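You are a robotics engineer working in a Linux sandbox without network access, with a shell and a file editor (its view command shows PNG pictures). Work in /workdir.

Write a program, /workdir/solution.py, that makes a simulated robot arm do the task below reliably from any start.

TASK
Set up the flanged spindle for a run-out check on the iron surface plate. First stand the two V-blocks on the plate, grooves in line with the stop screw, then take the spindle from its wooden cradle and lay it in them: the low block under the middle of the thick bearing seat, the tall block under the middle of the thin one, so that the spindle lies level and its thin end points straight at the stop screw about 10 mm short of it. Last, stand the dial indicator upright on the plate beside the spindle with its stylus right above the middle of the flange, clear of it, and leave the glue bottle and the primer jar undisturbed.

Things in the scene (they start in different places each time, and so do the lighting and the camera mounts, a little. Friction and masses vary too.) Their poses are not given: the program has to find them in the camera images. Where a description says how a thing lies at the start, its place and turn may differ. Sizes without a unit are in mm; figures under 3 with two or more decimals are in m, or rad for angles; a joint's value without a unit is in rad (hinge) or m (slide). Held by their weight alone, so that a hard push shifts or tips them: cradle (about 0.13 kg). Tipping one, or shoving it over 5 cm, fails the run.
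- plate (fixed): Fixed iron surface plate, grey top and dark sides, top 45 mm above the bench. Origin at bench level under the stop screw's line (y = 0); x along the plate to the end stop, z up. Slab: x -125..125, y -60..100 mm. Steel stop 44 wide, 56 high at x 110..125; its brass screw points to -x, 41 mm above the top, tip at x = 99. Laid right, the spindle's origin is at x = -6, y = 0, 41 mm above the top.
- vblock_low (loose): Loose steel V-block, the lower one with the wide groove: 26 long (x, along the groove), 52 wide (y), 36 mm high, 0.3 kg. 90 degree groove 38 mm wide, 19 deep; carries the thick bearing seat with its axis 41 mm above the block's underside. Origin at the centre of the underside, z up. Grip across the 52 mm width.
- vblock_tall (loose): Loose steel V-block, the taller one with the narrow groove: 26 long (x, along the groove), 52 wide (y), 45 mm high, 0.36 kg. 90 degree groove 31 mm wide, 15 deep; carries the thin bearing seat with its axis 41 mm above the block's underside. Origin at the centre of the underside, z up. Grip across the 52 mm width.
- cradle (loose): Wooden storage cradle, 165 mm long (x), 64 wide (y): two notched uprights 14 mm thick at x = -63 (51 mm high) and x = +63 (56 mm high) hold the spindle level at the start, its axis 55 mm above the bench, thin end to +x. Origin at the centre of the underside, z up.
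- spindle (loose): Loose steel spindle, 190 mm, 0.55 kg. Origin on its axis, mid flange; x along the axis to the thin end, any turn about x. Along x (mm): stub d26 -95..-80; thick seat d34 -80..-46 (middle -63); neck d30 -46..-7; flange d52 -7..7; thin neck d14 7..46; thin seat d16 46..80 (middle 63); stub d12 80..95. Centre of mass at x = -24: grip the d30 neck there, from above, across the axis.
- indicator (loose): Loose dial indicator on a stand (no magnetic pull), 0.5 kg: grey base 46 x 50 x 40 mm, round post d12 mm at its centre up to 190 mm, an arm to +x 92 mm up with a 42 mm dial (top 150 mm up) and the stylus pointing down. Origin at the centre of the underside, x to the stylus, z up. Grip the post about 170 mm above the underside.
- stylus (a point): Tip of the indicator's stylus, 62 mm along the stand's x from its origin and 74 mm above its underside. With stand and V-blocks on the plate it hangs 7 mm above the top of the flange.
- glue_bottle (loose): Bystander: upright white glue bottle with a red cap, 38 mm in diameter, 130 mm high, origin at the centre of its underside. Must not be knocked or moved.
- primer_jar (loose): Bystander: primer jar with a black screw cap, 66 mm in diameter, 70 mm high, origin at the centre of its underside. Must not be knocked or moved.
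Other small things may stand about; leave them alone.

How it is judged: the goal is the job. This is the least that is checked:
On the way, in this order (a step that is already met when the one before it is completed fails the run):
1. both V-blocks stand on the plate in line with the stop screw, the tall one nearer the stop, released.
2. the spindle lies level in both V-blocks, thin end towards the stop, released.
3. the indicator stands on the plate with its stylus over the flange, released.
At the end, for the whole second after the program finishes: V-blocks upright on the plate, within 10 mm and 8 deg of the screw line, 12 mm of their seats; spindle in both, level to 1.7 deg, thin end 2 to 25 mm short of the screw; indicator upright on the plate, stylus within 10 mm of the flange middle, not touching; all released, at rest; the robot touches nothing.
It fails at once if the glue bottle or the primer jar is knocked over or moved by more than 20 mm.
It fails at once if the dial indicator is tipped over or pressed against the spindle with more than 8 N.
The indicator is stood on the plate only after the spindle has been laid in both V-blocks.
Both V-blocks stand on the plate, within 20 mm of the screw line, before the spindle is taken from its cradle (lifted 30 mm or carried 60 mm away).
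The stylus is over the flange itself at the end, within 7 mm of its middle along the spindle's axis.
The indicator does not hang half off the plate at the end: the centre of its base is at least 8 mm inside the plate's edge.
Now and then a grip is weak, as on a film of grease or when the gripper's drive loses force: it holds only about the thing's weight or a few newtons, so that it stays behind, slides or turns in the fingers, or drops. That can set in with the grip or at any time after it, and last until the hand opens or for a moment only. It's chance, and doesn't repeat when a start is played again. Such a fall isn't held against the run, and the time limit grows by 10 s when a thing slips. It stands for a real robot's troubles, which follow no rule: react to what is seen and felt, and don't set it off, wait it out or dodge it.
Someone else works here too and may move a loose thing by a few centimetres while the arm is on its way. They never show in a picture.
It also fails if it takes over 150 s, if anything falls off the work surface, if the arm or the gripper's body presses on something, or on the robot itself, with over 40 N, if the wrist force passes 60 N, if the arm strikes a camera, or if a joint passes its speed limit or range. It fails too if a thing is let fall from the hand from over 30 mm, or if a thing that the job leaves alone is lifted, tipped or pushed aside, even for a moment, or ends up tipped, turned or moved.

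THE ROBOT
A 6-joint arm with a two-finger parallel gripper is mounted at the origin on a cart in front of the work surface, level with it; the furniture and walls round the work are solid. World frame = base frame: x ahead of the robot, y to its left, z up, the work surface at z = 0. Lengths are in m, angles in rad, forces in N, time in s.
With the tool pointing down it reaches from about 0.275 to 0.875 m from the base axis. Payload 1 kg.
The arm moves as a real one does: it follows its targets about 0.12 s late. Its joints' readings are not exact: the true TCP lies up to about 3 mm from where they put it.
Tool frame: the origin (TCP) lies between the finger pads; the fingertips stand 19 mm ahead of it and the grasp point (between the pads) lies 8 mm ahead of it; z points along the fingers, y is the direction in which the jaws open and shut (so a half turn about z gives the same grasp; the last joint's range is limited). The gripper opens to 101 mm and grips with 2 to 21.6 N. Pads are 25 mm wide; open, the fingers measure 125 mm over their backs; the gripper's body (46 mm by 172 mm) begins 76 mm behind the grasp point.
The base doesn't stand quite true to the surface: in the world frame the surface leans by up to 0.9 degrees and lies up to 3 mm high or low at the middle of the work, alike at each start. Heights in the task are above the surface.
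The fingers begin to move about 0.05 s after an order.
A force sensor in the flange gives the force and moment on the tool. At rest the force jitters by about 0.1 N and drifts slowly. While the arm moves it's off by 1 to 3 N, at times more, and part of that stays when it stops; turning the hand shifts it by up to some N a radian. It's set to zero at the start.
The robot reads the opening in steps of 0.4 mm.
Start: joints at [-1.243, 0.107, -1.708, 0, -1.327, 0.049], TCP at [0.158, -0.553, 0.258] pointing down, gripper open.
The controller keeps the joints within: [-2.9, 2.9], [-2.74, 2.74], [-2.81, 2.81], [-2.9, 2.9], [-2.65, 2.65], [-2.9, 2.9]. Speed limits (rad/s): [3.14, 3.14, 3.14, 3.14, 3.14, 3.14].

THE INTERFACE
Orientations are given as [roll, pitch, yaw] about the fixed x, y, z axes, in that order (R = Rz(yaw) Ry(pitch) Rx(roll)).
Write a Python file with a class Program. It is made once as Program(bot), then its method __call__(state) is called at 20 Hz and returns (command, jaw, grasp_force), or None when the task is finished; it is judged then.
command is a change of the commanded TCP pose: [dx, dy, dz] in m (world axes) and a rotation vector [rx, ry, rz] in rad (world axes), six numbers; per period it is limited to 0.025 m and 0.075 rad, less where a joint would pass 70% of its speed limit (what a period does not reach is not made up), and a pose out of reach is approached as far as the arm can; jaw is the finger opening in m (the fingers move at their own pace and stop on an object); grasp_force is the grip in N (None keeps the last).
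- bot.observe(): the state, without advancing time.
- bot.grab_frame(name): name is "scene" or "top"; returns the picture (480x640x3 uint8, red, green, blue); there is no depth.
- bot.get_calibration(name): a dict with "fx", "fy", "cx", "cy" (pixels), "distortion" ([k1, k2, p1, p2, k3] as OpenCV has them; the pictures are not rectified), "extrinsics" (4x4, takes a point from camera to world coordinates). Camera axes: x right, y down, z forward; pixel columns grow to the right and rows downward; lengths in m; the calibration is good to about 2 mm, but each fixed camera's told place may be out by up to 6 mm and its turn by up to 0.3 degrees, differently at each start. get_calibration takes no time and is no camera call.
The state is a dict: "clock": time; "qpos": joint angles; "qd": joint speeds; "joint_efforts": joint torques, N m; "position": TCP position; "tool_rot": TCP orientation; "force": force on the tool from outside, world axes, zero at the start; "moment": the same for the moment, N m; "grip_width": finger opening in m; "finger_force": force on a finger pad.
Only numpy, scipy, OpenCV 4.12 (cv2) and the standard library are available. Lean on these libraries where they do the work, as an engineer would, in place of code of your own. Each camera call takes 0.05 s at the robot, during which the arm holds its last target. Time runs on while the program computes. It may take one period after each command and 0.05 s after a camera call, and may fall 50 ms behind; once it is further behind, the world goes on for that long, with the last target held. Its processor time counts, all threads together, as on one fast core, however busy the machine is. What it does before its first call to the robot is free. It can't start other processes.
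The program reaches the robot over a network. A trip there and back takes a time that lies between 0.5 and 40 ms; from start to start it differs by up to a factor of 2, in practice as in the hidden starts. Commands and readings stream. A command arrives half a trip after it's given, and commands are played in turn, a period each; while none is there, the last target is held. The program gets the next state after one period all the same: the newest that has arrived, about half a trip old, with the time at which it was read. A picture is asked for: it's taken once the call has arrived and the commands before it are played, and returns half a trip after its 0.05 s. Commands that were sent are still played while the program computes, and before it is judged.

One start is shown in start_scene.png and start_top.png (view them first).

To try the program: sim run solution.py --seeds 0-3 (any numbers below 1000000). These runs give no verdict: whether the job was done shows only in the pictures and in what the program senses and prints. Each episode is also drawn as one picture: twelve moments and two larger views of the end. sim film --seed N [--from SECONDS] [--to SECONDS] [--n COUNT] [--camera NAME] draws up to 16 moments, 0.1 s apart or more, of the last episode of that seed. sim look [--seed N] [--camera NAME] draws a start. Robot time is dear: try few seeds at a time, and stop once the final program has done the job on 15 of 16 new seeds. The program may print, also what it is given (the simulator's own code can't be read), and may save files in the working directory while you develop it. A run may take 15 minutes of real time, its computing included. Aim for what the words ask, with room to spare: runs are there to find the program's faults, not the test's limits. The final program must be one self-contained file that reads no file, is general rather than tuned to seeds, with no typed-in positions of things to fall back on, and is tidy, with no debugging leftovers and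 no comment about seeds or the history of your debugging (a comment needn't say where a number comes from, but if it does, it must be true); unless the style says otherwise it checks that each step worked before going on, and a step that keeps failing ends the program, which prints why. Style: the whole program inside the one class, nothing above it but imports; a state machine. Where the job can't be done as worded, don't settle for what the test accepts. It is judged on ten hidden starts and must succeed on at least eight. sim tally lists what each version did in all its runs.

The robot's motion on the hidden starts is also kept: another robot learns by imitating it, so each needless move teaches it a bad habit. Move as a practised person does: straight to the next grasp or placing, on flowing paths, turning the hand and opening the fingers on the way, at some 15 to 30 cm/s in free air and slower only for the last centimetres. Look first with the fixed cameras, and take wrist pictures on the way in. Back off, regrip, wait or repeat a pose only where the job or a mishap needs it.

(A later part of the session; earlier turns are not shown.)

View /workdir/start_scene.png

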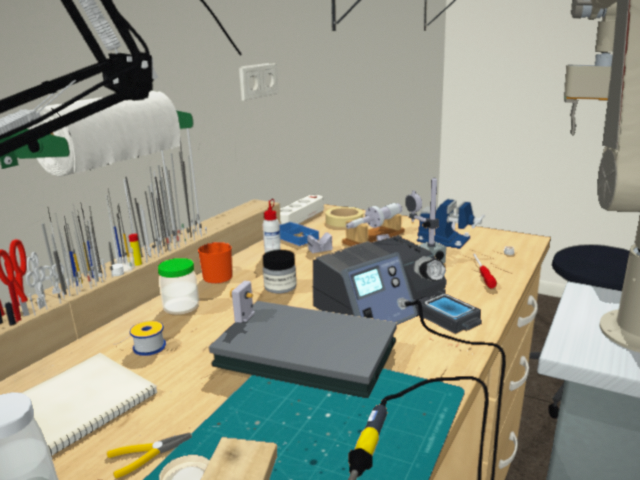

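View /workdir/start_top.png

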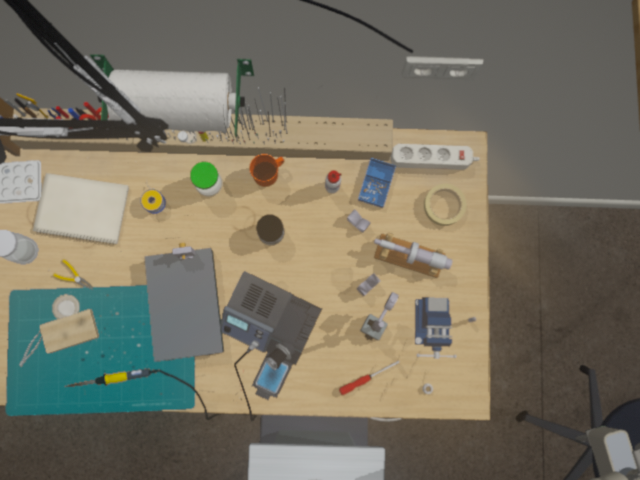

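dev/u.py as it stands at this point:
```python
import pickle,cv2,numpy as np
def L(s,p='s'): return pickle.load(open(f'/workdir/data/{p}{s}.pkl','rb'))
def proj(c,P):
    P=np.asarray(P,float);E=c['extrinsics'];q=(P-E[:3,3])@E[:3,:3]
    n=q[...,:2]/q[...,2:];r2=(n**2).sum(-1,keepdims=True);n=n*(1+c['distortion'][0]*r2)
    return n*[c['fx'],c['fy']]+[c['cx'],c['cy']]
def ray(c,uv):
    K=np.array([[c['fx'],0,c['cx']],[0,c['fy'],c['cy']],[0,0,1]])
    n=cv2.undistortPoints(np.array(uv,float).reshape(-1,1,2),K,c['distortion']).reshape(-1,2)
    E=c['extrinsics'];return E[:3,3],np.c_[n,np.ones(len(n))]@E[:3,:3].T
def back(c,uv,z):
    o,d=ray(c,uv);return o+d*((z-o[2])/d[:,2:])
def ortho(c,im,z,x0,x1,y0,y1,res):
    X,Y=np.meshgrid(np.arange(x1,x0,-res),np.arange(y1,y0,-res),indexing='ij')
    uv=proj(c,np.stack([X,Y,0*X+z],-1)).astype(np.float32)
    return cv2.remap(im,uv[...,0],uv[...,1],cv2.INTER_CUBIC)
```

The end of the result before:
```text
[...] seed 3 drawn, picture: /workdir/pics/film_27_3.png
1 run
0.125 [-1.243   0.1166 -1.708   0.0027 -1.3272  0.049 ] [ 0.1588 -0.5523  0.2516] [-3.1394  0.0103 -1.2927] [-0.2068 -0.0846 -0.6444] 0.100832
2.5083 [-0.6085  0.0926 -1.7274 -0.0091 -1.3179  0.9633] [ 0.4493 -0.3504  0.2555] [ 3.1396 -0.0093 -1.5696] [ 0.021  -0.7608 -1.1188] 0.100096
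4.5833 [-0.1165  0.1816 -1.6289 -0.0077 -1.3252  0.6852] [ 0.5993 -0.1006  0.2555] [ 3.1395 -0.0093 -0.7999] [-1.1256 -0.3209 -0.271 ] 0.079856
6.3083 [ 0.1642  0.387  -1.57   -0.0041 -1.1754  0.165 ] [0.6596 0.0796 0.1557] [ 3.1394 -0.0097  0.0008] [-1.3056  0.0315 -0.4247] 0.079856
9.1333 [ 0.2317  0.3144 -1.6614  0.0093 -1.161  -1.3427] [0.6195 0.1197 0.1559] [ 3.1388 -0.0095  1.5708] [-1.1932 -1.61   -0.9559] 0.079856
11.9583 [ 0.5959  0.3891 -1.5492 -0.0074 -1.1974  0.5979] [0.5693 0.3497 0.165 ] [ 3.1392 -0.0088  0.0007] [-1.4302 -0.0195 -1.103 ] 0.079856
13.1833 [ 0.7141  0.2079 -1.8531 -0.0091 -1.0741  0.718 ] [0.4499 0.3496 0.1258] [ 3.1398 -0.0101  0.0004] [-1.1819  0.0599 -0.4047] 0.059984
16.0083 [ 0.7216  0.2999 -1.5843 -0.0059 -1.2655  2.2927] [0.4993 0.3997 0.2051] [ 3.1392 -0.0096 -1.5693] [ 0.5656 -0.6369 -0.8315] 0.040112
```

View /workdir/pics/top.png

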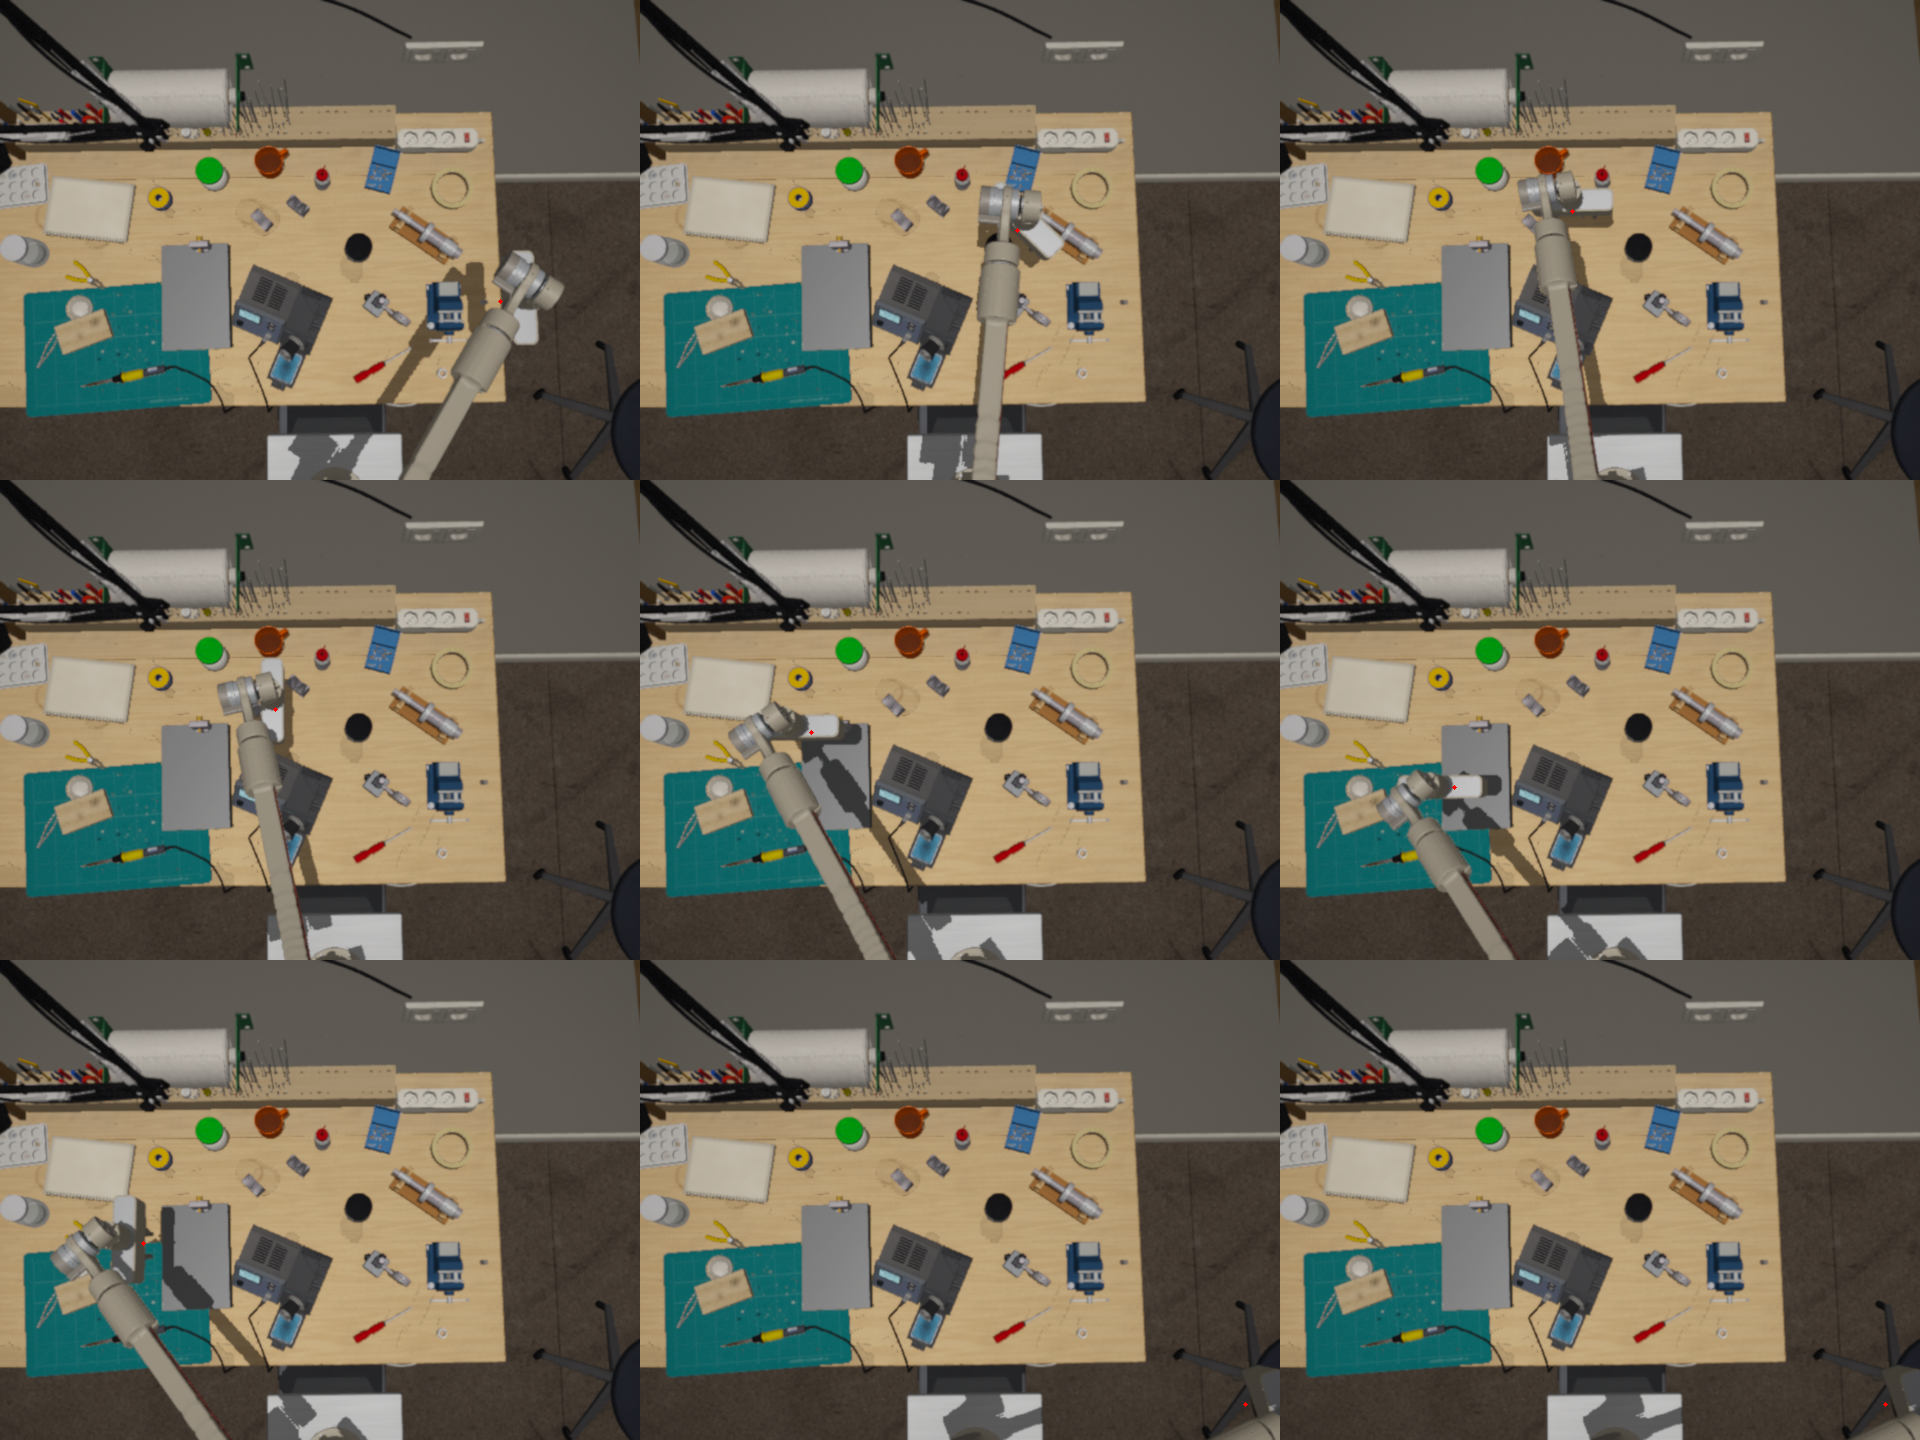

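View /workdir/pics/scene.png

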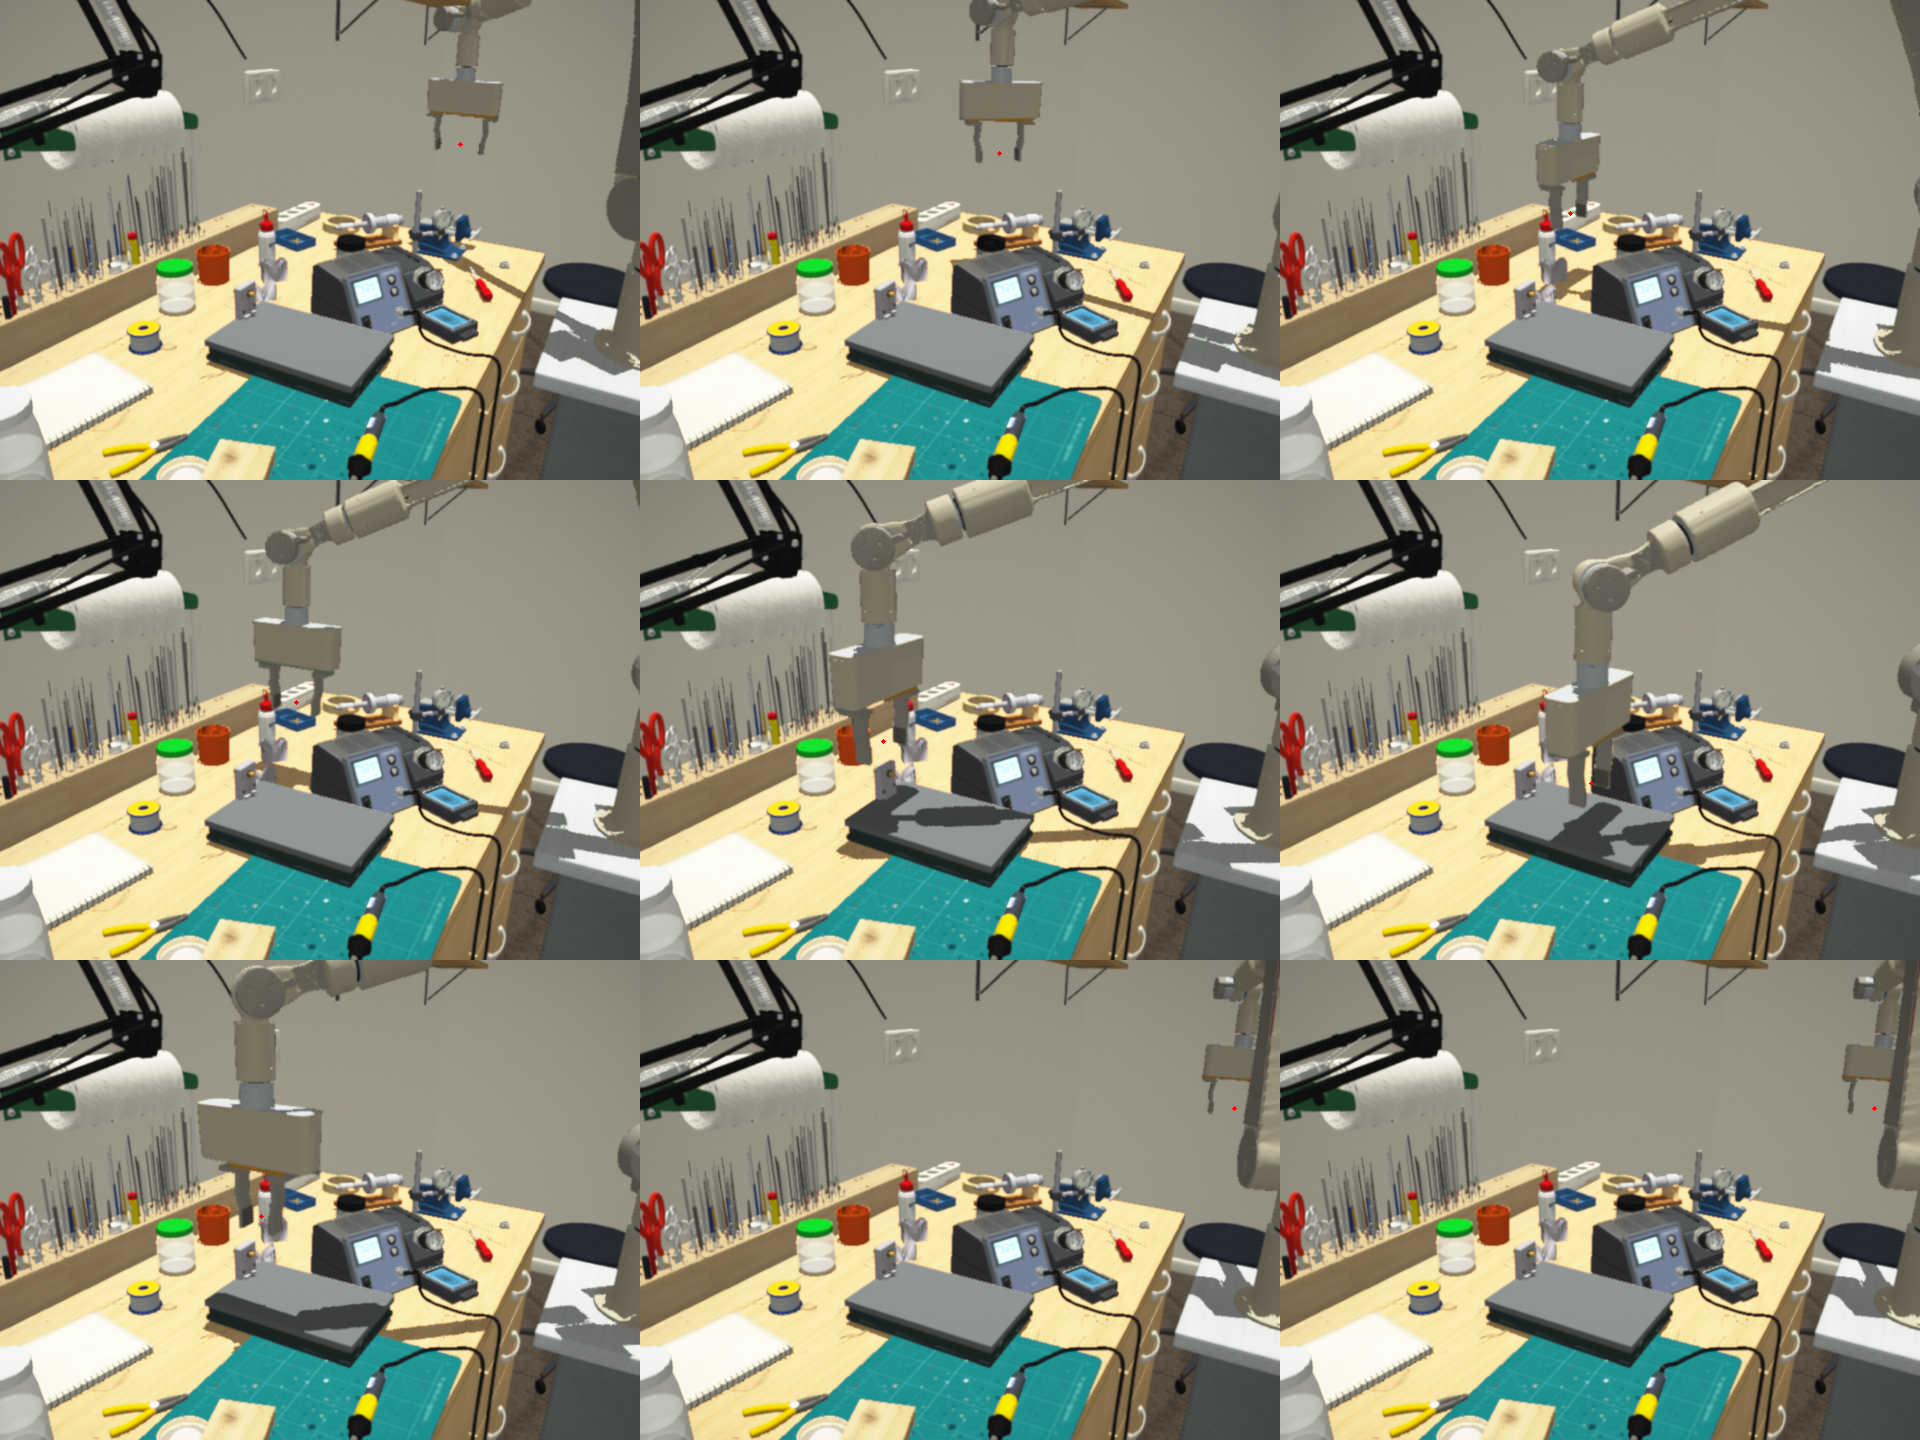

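```bash
cd /workdir; python3 - <<'E'
import sys;sys.path.insert(0,'dev')
from u import *
from scipy.spatial.transform import Rotation as Ro
np.set_printoptions(precision=4,suppress=True,linewidth=220)
d=L(3,'t')
for s,p,r in d['log'][:100]:
    print('%.3f'%s['clock'],p,(s['position']-p)*1000,(Ro.from_euler('xyz',s['tool_rot'])*Ro.from_rotvec(r).inv()).as_rotvec(),s['force'].round(2),s['moment'].round(3),round(s['grip_width'],4),round(s['finger_force'],2))
for n,h,k in (('top',50,4.5),('scene',75,3)):
    ims=[]
    for s in d['shots']:
        st=s['state'];uv=proj(d[n+'_cal'],st['position']+[0,0,.11 if n=='top' else .08])
        ims.append(cv2.resize(cv2.getRectSubPix(s[n],(2*h,2*h),tuple(uv.round())),None,fx=k,fy=k,interpolation=cv2.INTER_CUBIC)[...,::-1])
    cv2.imwrite('pics/%s.png'%n,np.vstack([np.hstack(ims[:4]),np.hstack(ims[4:])]))
E
python3 -c "import matplotlib"
```

View /workdir/pics/top.png

View /workdir/pics/scene.png

```text
0.000 [ 0.1588 -0.5525  0.2521] [0. 0. 0.] [ 0. -0. -0.] [0. 0. 0.] [-0.004  0.001  0.003] 0.1008 0.0
0.175 [ 0.1595 -0.552   0.2521] [-0.6774 -0.4589 -0.1947] [0.0002 0.     0.0007] [-0.37 -0.02 -0.3 ] [-0.006 -0.001 -0.002] 0.1008 0.0
0.225 [ 0.1616 -0.5506  0.2521] [-2.6107 -1.9348 -0.0152] [-0.     -0.0001  0.0025] [-0.32 -0.47 -0.38] [-0.009 -0.007  0.003] 0.1005 0.0
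0.275 [ 0.1649 -0.5483  0.252 ] [-5.844  -3.964  -0.0749] [0.     0.0006 0.0041] [-0.71 -0.13 -0.64] [-0.014  0.02  -0.006] 0.1001 0.0
0.325 [ 0.1694 -0.5452  0.252 ] [-9.245  -6.2664  0.4935] [-0.0009  0.0011  0.0061] [-0.87 -0.93 -1.12] [-0.043  0.039 -0.005] 0.1001 0.0
0.375 [ 0.175  -0.5413  0.252 ] [-12.0739  -8.4252   1.8382] [-0.0028  0.0007  0.0087] [-0.89 -0.62 -1.32] [-0.013  0.039 -0.003] 0.1001 0.0
0.425 [ 0.1816 -0.5367  0.2519] [-14.5398 -10.5988   3.3049] [-0.0053 -0.0001  0.0116] [-0.54 -0.32 -1.16] [-0.024  0.022 -0.003] 0.1001 0.0
0.475 [ 0.1891 -0.5315  0.2519] [-17.0008 -12.4486   4.3242] [-0.0069 -0.0004  0.0143] [-0.6  -1.76 -0.25] [-0.029  0.021  0.   ] 0.1001 0.0
0.525 [ 0.1975 -0.5256  0.2518] [-19.2722 -13.9013   4.805 ] [-0.0073 -0.0005  0.0168] [-0.74 -1.04 -0.2 ] [-0.011  0.028 -0.001] 0.1001 0.0
0.575 [ 0.2067 -0.5192  0.2517] [-21.2947 -15.3454   4.9408] [-0.0075 -0.0007  0.0191] [-1.16 -0.72  0.24] [-0.018  0.02  -0.007] 0.1001 0.0
0.625 [ 0.2166 -0.5124  0.2517] [-23.228 -16.607   5.01 ] [-0.0074 -0.0006  0.0211] [-0.8  -0.42  0.11] [-0.012  0.021 -0.005] 0.1001 0.0
0.675 [ 0.227  -0.5051  0.2516] [-24.939  -17.785    5.1399] [-0.0074 -0.0006  0.0229] [-0.58 -0.15 -0.59] [-0.004  0.015  0.004] 0.1001 0.0
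0.725 [ 0.2381 -0.4974  0.2515] [-26.3853 -18.8887   5.3089] [-0.0076 -0.0007  0.0246] [-0.39  0.04 -0.76] [-0.01   0.016 -0.007] 0.1001 0.0
0.775 [ 0.2495 -0.4895  0.2514] [-27.665  -19.8123   5.4475] [-0.0077 -0.0007  0.0261] [-0.76 -0.86 -1.3 ] [-0.013  0.01   0.002] 0.1001 0.0
0.825 [ 0.2613 -0.4812  0.2514] [-28.7505 -20.5851   5.5373] [-0.0077 -0.0006  0.0273] [-0.21  0.2  -1.6 ] [-0.004  0.011 -0.004] 0.1001 0.0
0.875 [ 0.2734 -0.4728  0.2513] [-29.6272 -21.2076   5.6062] [-0.0077 -0.0006  0.0284] [ 0.51 -0.18 -0.83] [-0.007  0.002  0.001] 0.1001 0.0
0.925 [ 0.2858 -0.4642  0.2512] [-30.3063 -21.6772   5.6668] [-0.0077 -0.0006  0.0292] [-0.42 -0.6  -0.85] [-0.002  0.007 -0.003] 0.1001 0.0
0.975 [ 0.2982 -0.4556  0.2511] [-30.7844 -22.0176   5.7339] [-0.0077 -0.0005  0.0299] [-0.07 -0.2  -1.13] [ 0.006 -0.001 -0.006] 0.1001 0.0
1.025 [ 0.3107 -0.4469  0.251 ] [-31.0604 -22.2094   5.7855] [-0.0077 -0.0005  0.0304] [-0.52  0.1  -0.45] [0.    0.002 0.004] 0.1001 0.0
1.075 [ 0.3231 -0.4383  0.2509] [-31.1358 -22.2467   5.8234] [-0.0077 -0.0004  0.0306] [-0.43 -0.42 -1.16] [ 0.006  0.005 -0.005] 0.1001 0.0
1.125 [ 0.3354 -0.4297  0.2508] [-31.0101 -22.1345   5.8411] [-0.0077 -0.0004  0.0307] [ 0.07 -0.55 -1.48] [ 0.005 -0.001  0.002] 0.1001 0.0
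1.175 [ 0.3475 -0.4213  0.2507] [-30.6878 -21.875    5.8443] [-0.0076 -0.0003  0.0306] [-0.04 -0.58 -0.73] [ 0.002 -0.006 -0.008] 0.1001 0.0
1.225 [ 0.3593 -0.4131  0.2506] [-30.223  -21.4219   5.8375] [-0.0079 -0.0005  0.0302] [-0.16 -1.05 -0.67] [-0.012 -0.024  0.002] 0.1001 0.0
1.275 [ 0.3708 -0.4051  0.2506] [-29.899  -20.3752   5.695 ] [-0.007   0.0003  0.0298] [-0.45  0.04 -0.81] [ 0.028  0.002 -0.003] 0.1001 0.0
1.325 [ 0.3818 -0.3974  0.2505] [-29.0469 -19.5558   5.3794] [-0.0068  0.0005  0.0291] [-0.15 -0.57 -0.09] [ 0.002 -0.015 -0.004] 0.1001 0.0
1.375 [ 0.3923 -0.3902  0.2504] [-28.0253 -18.672    5.1467] [-0.0065  0.0009  0.0281] [-0.   -0.69  0.06] [-0.004 -0.021 -0.002] 0.1001 0.0
1.425 [ 0.4021 -0.3833  0.2503] [-26.7877 -17.6102   5.0986] [-0.0064  0.0012  0.027 ] [ 0.53 -0.53 -0.05] [ 0.02  -0.016  0.004] 0.1001 0.0
1.475 [ 0.4113 -0.3769  0.2503] [-25.1646 -16.5352   5.1332] [-0.0065  0.0011  0.0257] [ 0.64 -0.74 -0.82] [ 0.007 -0.02  -0.009] 0.1001 0.0
1.525 [ 0.4197 -0.3711  0.2502] [-23.4102 -15.2778   5.1149] [-0.0066  0.0012  0.0242] [-0.44 -1.35 -0.76] [ 0.009 -0.024  0.001] 0.1001 0.0
1.575 [ 0.4273 -0.3658  0.2502] [-21.4586 -13.8553   5.0155] [-0.0066  0.0013  0.0225] [-0.39 -0.81 -0.19] [ 0.011 -0.027 -0.01 ] 0.1001 0.0
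1.625 [ 0.4339 -0.3612  0.2501] [-19.258  -12.2925   4.8963] [-0.0066  0.0013  0.0206] [-0.36 -0.66 -0.4 ] [ 0.029 -0.034 -0.002] 0.1001 0.0
1.675 [ 0.4395 -0.3573  0.2501] [-16.8599 -10.5905   4.7952] [-0.0066  0.0014  0.0185] [ 0.39 -0.67 -0.45] [ 0.019 -0.026 -0.002] 0.1001 0.0
1.725 [ 0.4439 -0.3542  0.25  ] [-14.2356  -8.7603   4.7142] [-0.0067  0.0014  0.0162] [ 0.93 -0.94  0.13] [ 0.006 -0.032  0.001] 0.1001 0.0
1.775 [ 0.4473 -0.3519  0.25  ] [-11.4377  -6.7493   4.6374] [-0.0067  0.0015  0.0137] [ 0.36 -0.75 -0.43] [ 0.022 -0.038  0.001] 0.1001 0.0
1.825 [ 0.4493 -0.3505  0.25  ] [-8.441  -4.596   4.5533] [-0.0067  0.0016  0.011 ] [ 0.26 -0.48 -0.47] [ 0.026 -0.042 -0.004] 0.1001 0.0
1.875 [ 0.45 -0.35  0.25] [-5.296  -2.3993  4.4991] [-0.0069  0.0019  0.0081] [ 0.7  -0.37 -1.24] [ 0.041 -0.054 -0.002] 0.1001 0.0
1.925 [ 0.45 -0.35  0.25] [-2.7254 -0.7472  4.5437] [-0.0074  0.0021  0.0054] [ 0.28 -0.55 -0.9 ] [ 0.026 -0.043 -0.001] 0.1001 0.0
1.975 [ 0.45 -0.35  0.25] [-1.4157 -0.0374  4.706 ] [-0.0079  0.0023  0.0036] [ 0.46 -0.85 -0.57] [ 0.021 -0.037  0.001] 0.1001 0.0
2.025 [ 0.45 -0.35  0.25] [-1.0362  0.0033  4.9176] [-0.0084  0.0025  0.0022] [-0.05 -0.69 -0.74] [ 0.017 -0.025  0.001] 0.1001 0.0
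2.075 [ 0.45 -0.35  0.25] [-0.9843 -0.2046  5.1101] [-0.0089  0.0025  0.0011] [-0.06 -0.48 -0.92] [ 0.008 -0.011  0.001] 0.1001 0.0
2.125 [ 0.45 -0.35  0.25] [-0.9422 -0.3078  5.2333] [-0.0091  0.0024  0.0006] [ 0.07 -0.68 -1.14] [ 0.009 -0.011 -0.006] 0.1001 0.0
2.175 [ 0.45 -0.35  0.25] [-0.8477 -0.2595  5.3035] [-0.0091  0.0022  0.0005] [-0.02 -0.73 -1.12] [ 0.005 -0.014 -0.001] 0.1001 0.0
2.225 [ 0.45 -0.35  0.25] [-0.8288 -0.2864  5.3336] [-0.0091  0.0022  0.0004] [-0.06 -0.86 -1.  ] [ 0.009 -0.012 -0.002] 0.1001 0.0
2.275 [ 0.45 -0.35  0.25] [-0.8555 -0.3581  5.3595] [-0.0092  0.0022  0.0003] [-0.03 -0.58 -1.  ] [ 0.007 -0.002  0.001] 0.1001 0.0
2.325 [ 0.45 -0.35  0.25] [-0.8032 -0.3282  5.3896] [-0.0092  0.0021  0.0003] [-0.2  -0.62 -0.96] [ 0.008 -0.006 -0.   ] 0.1001 0.0
2.375 [ 0.45 -0.35  0.25] [-0.7633 -0.3159  5.4262] [-0.0092  0.002   0.0004] [ 0.   -0.58 -1.06] [ 0.011 -0.019  0.004] 0.1001 0.0
2.558 [ 0.4505 -0.3491  0.25  ] [-1.2713 -1.2533  5.4233] [-0.0093  0.0021 -0.0023] [-0.03 -0.62 -1.  ] [ 0.004 -0.008  0.002] 0.1001 0.0
2.608 [ 0.452  -0.3466  0.25  ] [-2.8148 -3.8066  5.4051] [-0.0094  0.0022 -0.0101] [-0.14 -0.68 -1.04] [ 0.001 -0.003 -0.006] 0.0975 0.0
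2.658 [ 0.4545 -0.3425  0.25  ] [-4.9534 -7.5002  5.4224] [-0.0098  0.0024 -0.0206] [-0.42 -1.23 -1.15] [-0.023  0.019 -0.007] 0.0924 0.0
2.708 [ 0.4578 -0.337   0.25  ] [ -6.9633 -11.3612   5.4347] [-0.01    0.0024 -0.0315] [-0.54 -1.37 -1.12] [-0.043  0.021 -0.004] 0.0857 0.0
2.758 [ 0.4618 -0.3303  0.25  ] [ -8.7239 -14.9126   5.5255] [-0.0101  0.0019 -0.0419] [-0.19 -1.23 -0.26] [-0.048  0.004 -0.002] 0.0821 0.0
2.808 [ 0.4666 -0.3223  0.25  ] [-10.5731 -18.0271   5.7037] [-0.0102  0.0017 -0.0515] [-0.1  -1.52 -0.76] [-0.035  0.013 -0.004] 0.0806 0.0
2.858 [ 0.472  -0.3133  0.25  ] [-12.2038 -20.8555   5.8207] [-0.0103  0.0012 -0.0602] [-0.05 -1.59 -0.55] [-0.032  0.016 -0.005] 0.0802 0.0
2.908 [ 0.4779 -0.3034  0.25  ] [-13.6689 -23.2824   5.8077] [-0.0104  0.0009 -0.0679] [-0.83 -1.11 -1.77] [-0.02   0.01   0.001] 0.0802 0.0
2.958 [ 0.4844 -0.2927  0.25  ] [-15.0479 -25.3265   5.7396] [-0.0101  0.0008 -0.0749] [ 0.21 -1.34 -1.01] [-0.013  0.005 -0.   ] 0.0799 0.0
3.008 [ 0.4912 -0.2813  0.25  ] [-16.1882 -27.2545   5.7303] [-0.0101  0.0004 -0.081 ] [-0.63 -1.3  -0.87] [-0.016  0.005 -0.005] 0.0799 0.0
3.058 [ 0.4984 -0.2694  0.25  ] [-17.1531 -28.9259   5.7913] [-0.0101 -0.0001 -0.0862] [-0.89 -1.47 -0.9 ] [-0.008  0.009 -0.004] 0.0799 0.0
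3.108 [ 0.5058 -0.257   0.25  ] [-17.9227 -30.255    5.8604] [-0.0101 -0.0005 -0.0905] [-1.21 -0.19 -1.37] [-0.006 -0.003  0.003] 0.0799 0.0
3.158 [ 0.5134 -0.2443  0.25  ] [-18.5924 -31.2535   5.8375] [-0.0102 -0.0013 -0.0938] [-0.64 -0.67 -1.26] [-0.018 -0.015 -0.005] 0.0799 0.0
3.208 [ 0.5211 -0.2315  0.25  ] [-19.6412 -31.6773   5.6647] [-0.0096 -0.0007 -0.0962] [-0.86 -1.25 -0.59] [ 0.004  0.02  -0.004] 0.0799 0.0
3.258 [ 0.5289 -0.2185  0.25  ] [-19.9248 -32.0493   5.4384] [-0.0095 -0.0012 -0.0976] [ 0.35 -0.63 -0.7 ] [-0.001 -0.007  0.002] 0.0799 0.0
3.308 [ 0.5366 -0.2057  0.25  ] [-20.0822 -32.1643   5.3336] [-0.0094 -0.0015 -0.0981] [-0.15 -1.23 -0.33] [ 0.001  0.004 -0.004] 0.0799 0.0
3.358 [ 0.5442 -0.193   0.25  ] [-20.0319 -31.9619   5.3479] [-0.0093 -0.0019 -0.0976] [-0.33 -1.65 -1.1 ] [ 0.003  0.006 -0.003] 0.0799 0.0
3.408 [ 0.5516 -0.1806  0.25  ] [-19.613  -31.4732   5.3993] [-0.0092 -0.0027 -0.0961] [-0.31 -0.47 -0.62] [ 0.019 -0.014  0.004] 0.0799 0.0
3.458 [ 0.5588 -0.1687  0.25  ] [-19.1822 -30.6307   5.3848] [-0.009  -0.003  -0.0937] [-0.93 -0.21 -0.84] [ 0.015 -0.001 -0.002] 0.0799 0.0
3.508 [ 0.5656 -0.1573  0.25  ] [-18.5695 -29.4691   5.3034] [-0.0088 -0.0032 -0.0903] [-0.68  0.13 -0.  ] [ 0.017 -0.006 -0.005] 0.0799 0.0
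3.558 [ 0.5721 -0.1466  0.25  ] [-17.739  -27.9899   5.2053] [-0.0086 -0.0034 -0.086 ] [-0.81  0.23 -0.3 ] [ 0.025 -0.008 -0.002] 0.0799 0.0
3.608 [ 0.578  -0.1367  0.25  ] [-16.754  -26.1879   5.1119] [-0.0084 -0.0036 -0.0807] [-0.8  -0.04 -0.72] [ 0.032 -0.005 -0.   ] 0.0799 0.0
3.658 [ 0.5834 -0.1277  0.25  ] [-15.5587 -24.0802   5.0254] [-0.0082 -0.0037 -0.0745] [-0.17 -0.31 -0.61] [ 0.035 -0.004 -0.006] 0.0799 0.0
3.708 [ 0.5882 -0.1197  0.25  ] [-14.1741 -21.6511   4.9362] [-0.008  -0.0039 -0.0673] [-0.19  0.45 -0.45] [ 0.038 -0.01  -0.008] 0.0799 0.0
3.758 [ 0.5922 -0.113   0.25  ] [-12.6199 -18.8989   4.8243] [-0.0078 -0.004  -0.0591] [-0.29  0.09 -0.54] [ 0.037 -0.014  0.   ] 0.0799 0.0
3.808 [ 0.5955 -0.1075  0.25  ] [-10.8687 -15.8376   4.7162] [-0.0077 -0.004  -0.05  ] [ 0.31  0.78 -0.51] [ 0.046 -0.016 -0.003] 0.0799 0.0
3.858 [ 0.598  -0.1034  0.25  ] [ -8.9546 -12.5001   4.6308] [-0.0075 -0.004  -0.0399] [-0.77  0.69 -1.12] [ 0.05  -0.007  0.002] 0.0799 0.0
3.908 [ 0.5995 -0.1009  0.25  ] [-6.8083 -9.0238  4.6124] [-0.0075 -0.004  -0.0291] [-0.16  0.92 -0.56] [ 0.048 -0.012 -0.002] 0.0799 0.0
3.958 [ 0.6  -0.1   0.25] [-4.4597 -5.3515  4.6729] [-0.0075 -0.0042 -0.0176] [-0.22  0.33 -0.37] [ 0.056 -0.02  -0.003] 0.0799 0.0
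4.008 [ 0.6  -0.1   0.25] [-2.4696 -2.2612  4.773 ] [-0.0075 -0.0044 -0.0079] [-0.02 -0.12 -0.35] [ 0.055 -0.018 -0.005] 0.0799 0.0
4.058 [ 0.6  -0.1   0.25] [-1.4356 -0.7196  4.8824] [-0.0076 -0.0044 -0.0027] [-0.49 -0.21 -0.37] [ 0.051 -0.009 -0.005] 0.0799 0.0
4.108 [ 0.6  -0.1   0.25] [-1.1118 -0.4511  5.0227] [-0.0079 -0.0043 -0.0008] [-0.9  -0.24 -0.3 ] [ 0.021  0.006 -0.011] 0.0799 0.0
4.158 [ 0.6  -0.1   0.25] [-0.9961 -0.6539  5.1811] [-0.0081 -0.0044 -0.0004] [-0.86 -0.58 -0.46] [ 0.003  0.004 -0.005] 0.0799 0.0
4.208 [ 0.6  -0.1   0.25] [-0.9065 -0.692   5.3133] [-0.0082 -0.0047 -0.0001] [-0.93 -0.32 -0.47] [ 0.005  0.002 -0.006] 0.0799 0.0
4.258 [ 0.6  -0.1   0.25] [-0.8408 -0.5183  5.389 ] [-0.008  -0.0048  0.0002] [-0.79 -0.08 -0.47] [ 0.013  0.002 -0.006] 0.0799 0.0
4.308 [ 0.6  -0.1   0.25] [-0.8163 -0.569   5.4098] [-0.008  -0.0049  0.0002] [-0.76 -0.39 -0.51] [ 0.019  0.011 -0.009] 0.0799 0.0
4.358 [ 0.6  -0.1   0.25] [-0.8434 -0.7028  5.3948] [-0.0082 -0.0048  0.    ] [-0.84 -0.58 -0.49] [-0.003  0.014 -0.009] 0.0799 0.0
4.408 [ 0.6  -0.1   0.25] [-0.825  -0.6121  5.3974] [-0.0081 -0.0048  0.0001] [-1.04 -0.11 -0.64] [ 0.012  0.009 -0.014] 0.0799 0.0
4.458 [ 0.6  -0.1   0.25] [-0.7873 -0.5296  5.4354] [-0.008  -0.0049  0.0002] [-1.37 -0.17 -0.49] [ 0.014  0.01  -0.008] 0.0799 0.0
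4.633 [ 0.6004 -0.0989  0.2494] [-1.0883 -1.6365  6.1   ] [-0.008  -0.005  -0.0046] [-1.06 -0.13 -0.52] [ 0.011  0.007 -0.006] 0.0799 0.0
4.683 [ 0.6014 -0.0958  0.2477] [-2.117  -4.7747  7.7816] [-0.0082 -0.0049 -0.0175] [-0.92 -0.27 -0.33] [-0.005  0.014 -0.008] 0.0799 0.0
4.733 [ 0.603  -0.0909  0.2449] [-3.372  -9.1749 10.3017] [-0.0087 -0.0054 -0.0351] [-1.2  -0.59 -0.41] [-0.028  0.027 -0.009] 0.0799 0.0
4.783 [ 0.6052 -0.0843  0.2413] [ -4.341  -13.6275  13.1886] [-0.0089 -0.007  -0.0534] [-0.88 -1.46 -0.14] [-0.048  0.024 -0.013] 0.0799 0.0
4.833 [ 0.6079 -0.0763  0.2369] [ -5.1826 -17.5156  15.9259] [-0.0088 -0.0084 -0.0705] [-0.93 -0.15 -0.64] [-0.039  0.019 -0.011] 0.0799 0.0
4.883 [ 0.611  -0.0671  0.2317] [ -5.9811 -20.9052  18.1873] [-0.0087 -0.0095 -0.0859] [-0.86 -0.36 -0.1 ] [-0.034  0.014 -0.011] 0.0799 0.0
4.933 [ 0.6144 -0.0569  0.2261] [ -6.9691 -23.8441  19.8236] [-0.0084 -0.0095 -0.0994] [-0.69 -0.52 -0.75] [-0.026  0.021 -0.011] 0.0799 0.0
4.983 [ 0.618  -0.0459  0.2199] [ -7.8939 -26.3316  20.9791] [-0.0079 -0.0092 -0.1109] [-1.17 -0.56 -0.78] [-0.022  0.026 -0.006] 0.0799 0.0
5.033 [ 0.6219 -0.0343  0.2135] [ -8.6016 -28.2814  21.8863] [-0.0075 -0.0091 -0.1202] [-0.43 -0.56 -1.26] [-0.021  0.017 -0.007] 0.0799 0.0
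5.083 [ 0.6259 -0.0222  0.2068] [ -9.1247 -29.7002  22.5832] [-0.007  -0.0092 -0.1272] [-0.5  -1.34 -0.03] [-0.01   0.017 -0.013] 0.0799 0.0
5.133 [ 0.63 -0.01  0.2 ] [ -9.7633 -30.6254  22.7676] [-0.0065 -0.0089 -0.1319] [ 0.   -0.63 -0.46] [-0.011  0.006 -0.01 ] 0.0799 0.0
5.183 [0.6341 0.0022 0.1932] [-10.4983 -30.9999  22.3339] [-0.006  -0.0074 -0.1343] [-1.38 -0.94 -0.19] [-0.001  0.024 -0.008] 0.0799 0.0
5.233 [0.6381 0.0143 0.1865] [-10.7453 -30.8871  21.679 ] [-0.0056 -0.0067 -0.1345] [-1.16 -1.62 -0.12] [ 0.009  0.01  -0.005] 0.0799 0.0
5.283 [0.642  0.0259 0.1801] [-10.7658 -30.2908  21.0876] [-0.0051 -0.0063 -0.1324] [-0.65 -0.67 -1.49] [-0.001  0.009 -0.004] 0.0799 0.0
5.333 [0.6456 0.0369 0.1739] [-10.433  -29.1577  20.4478] [-0.0047 -0.0065 -0.128 ] [-0.62  0.14 -0.45] [ 0.014  0.012 -0.011] 0.0799 0.0
Traceback (most recent call last):
  File "<string>", line 1, in <module>
    import matplotlib
ModuleNotFoundError: No module named 'matplotlib'
```

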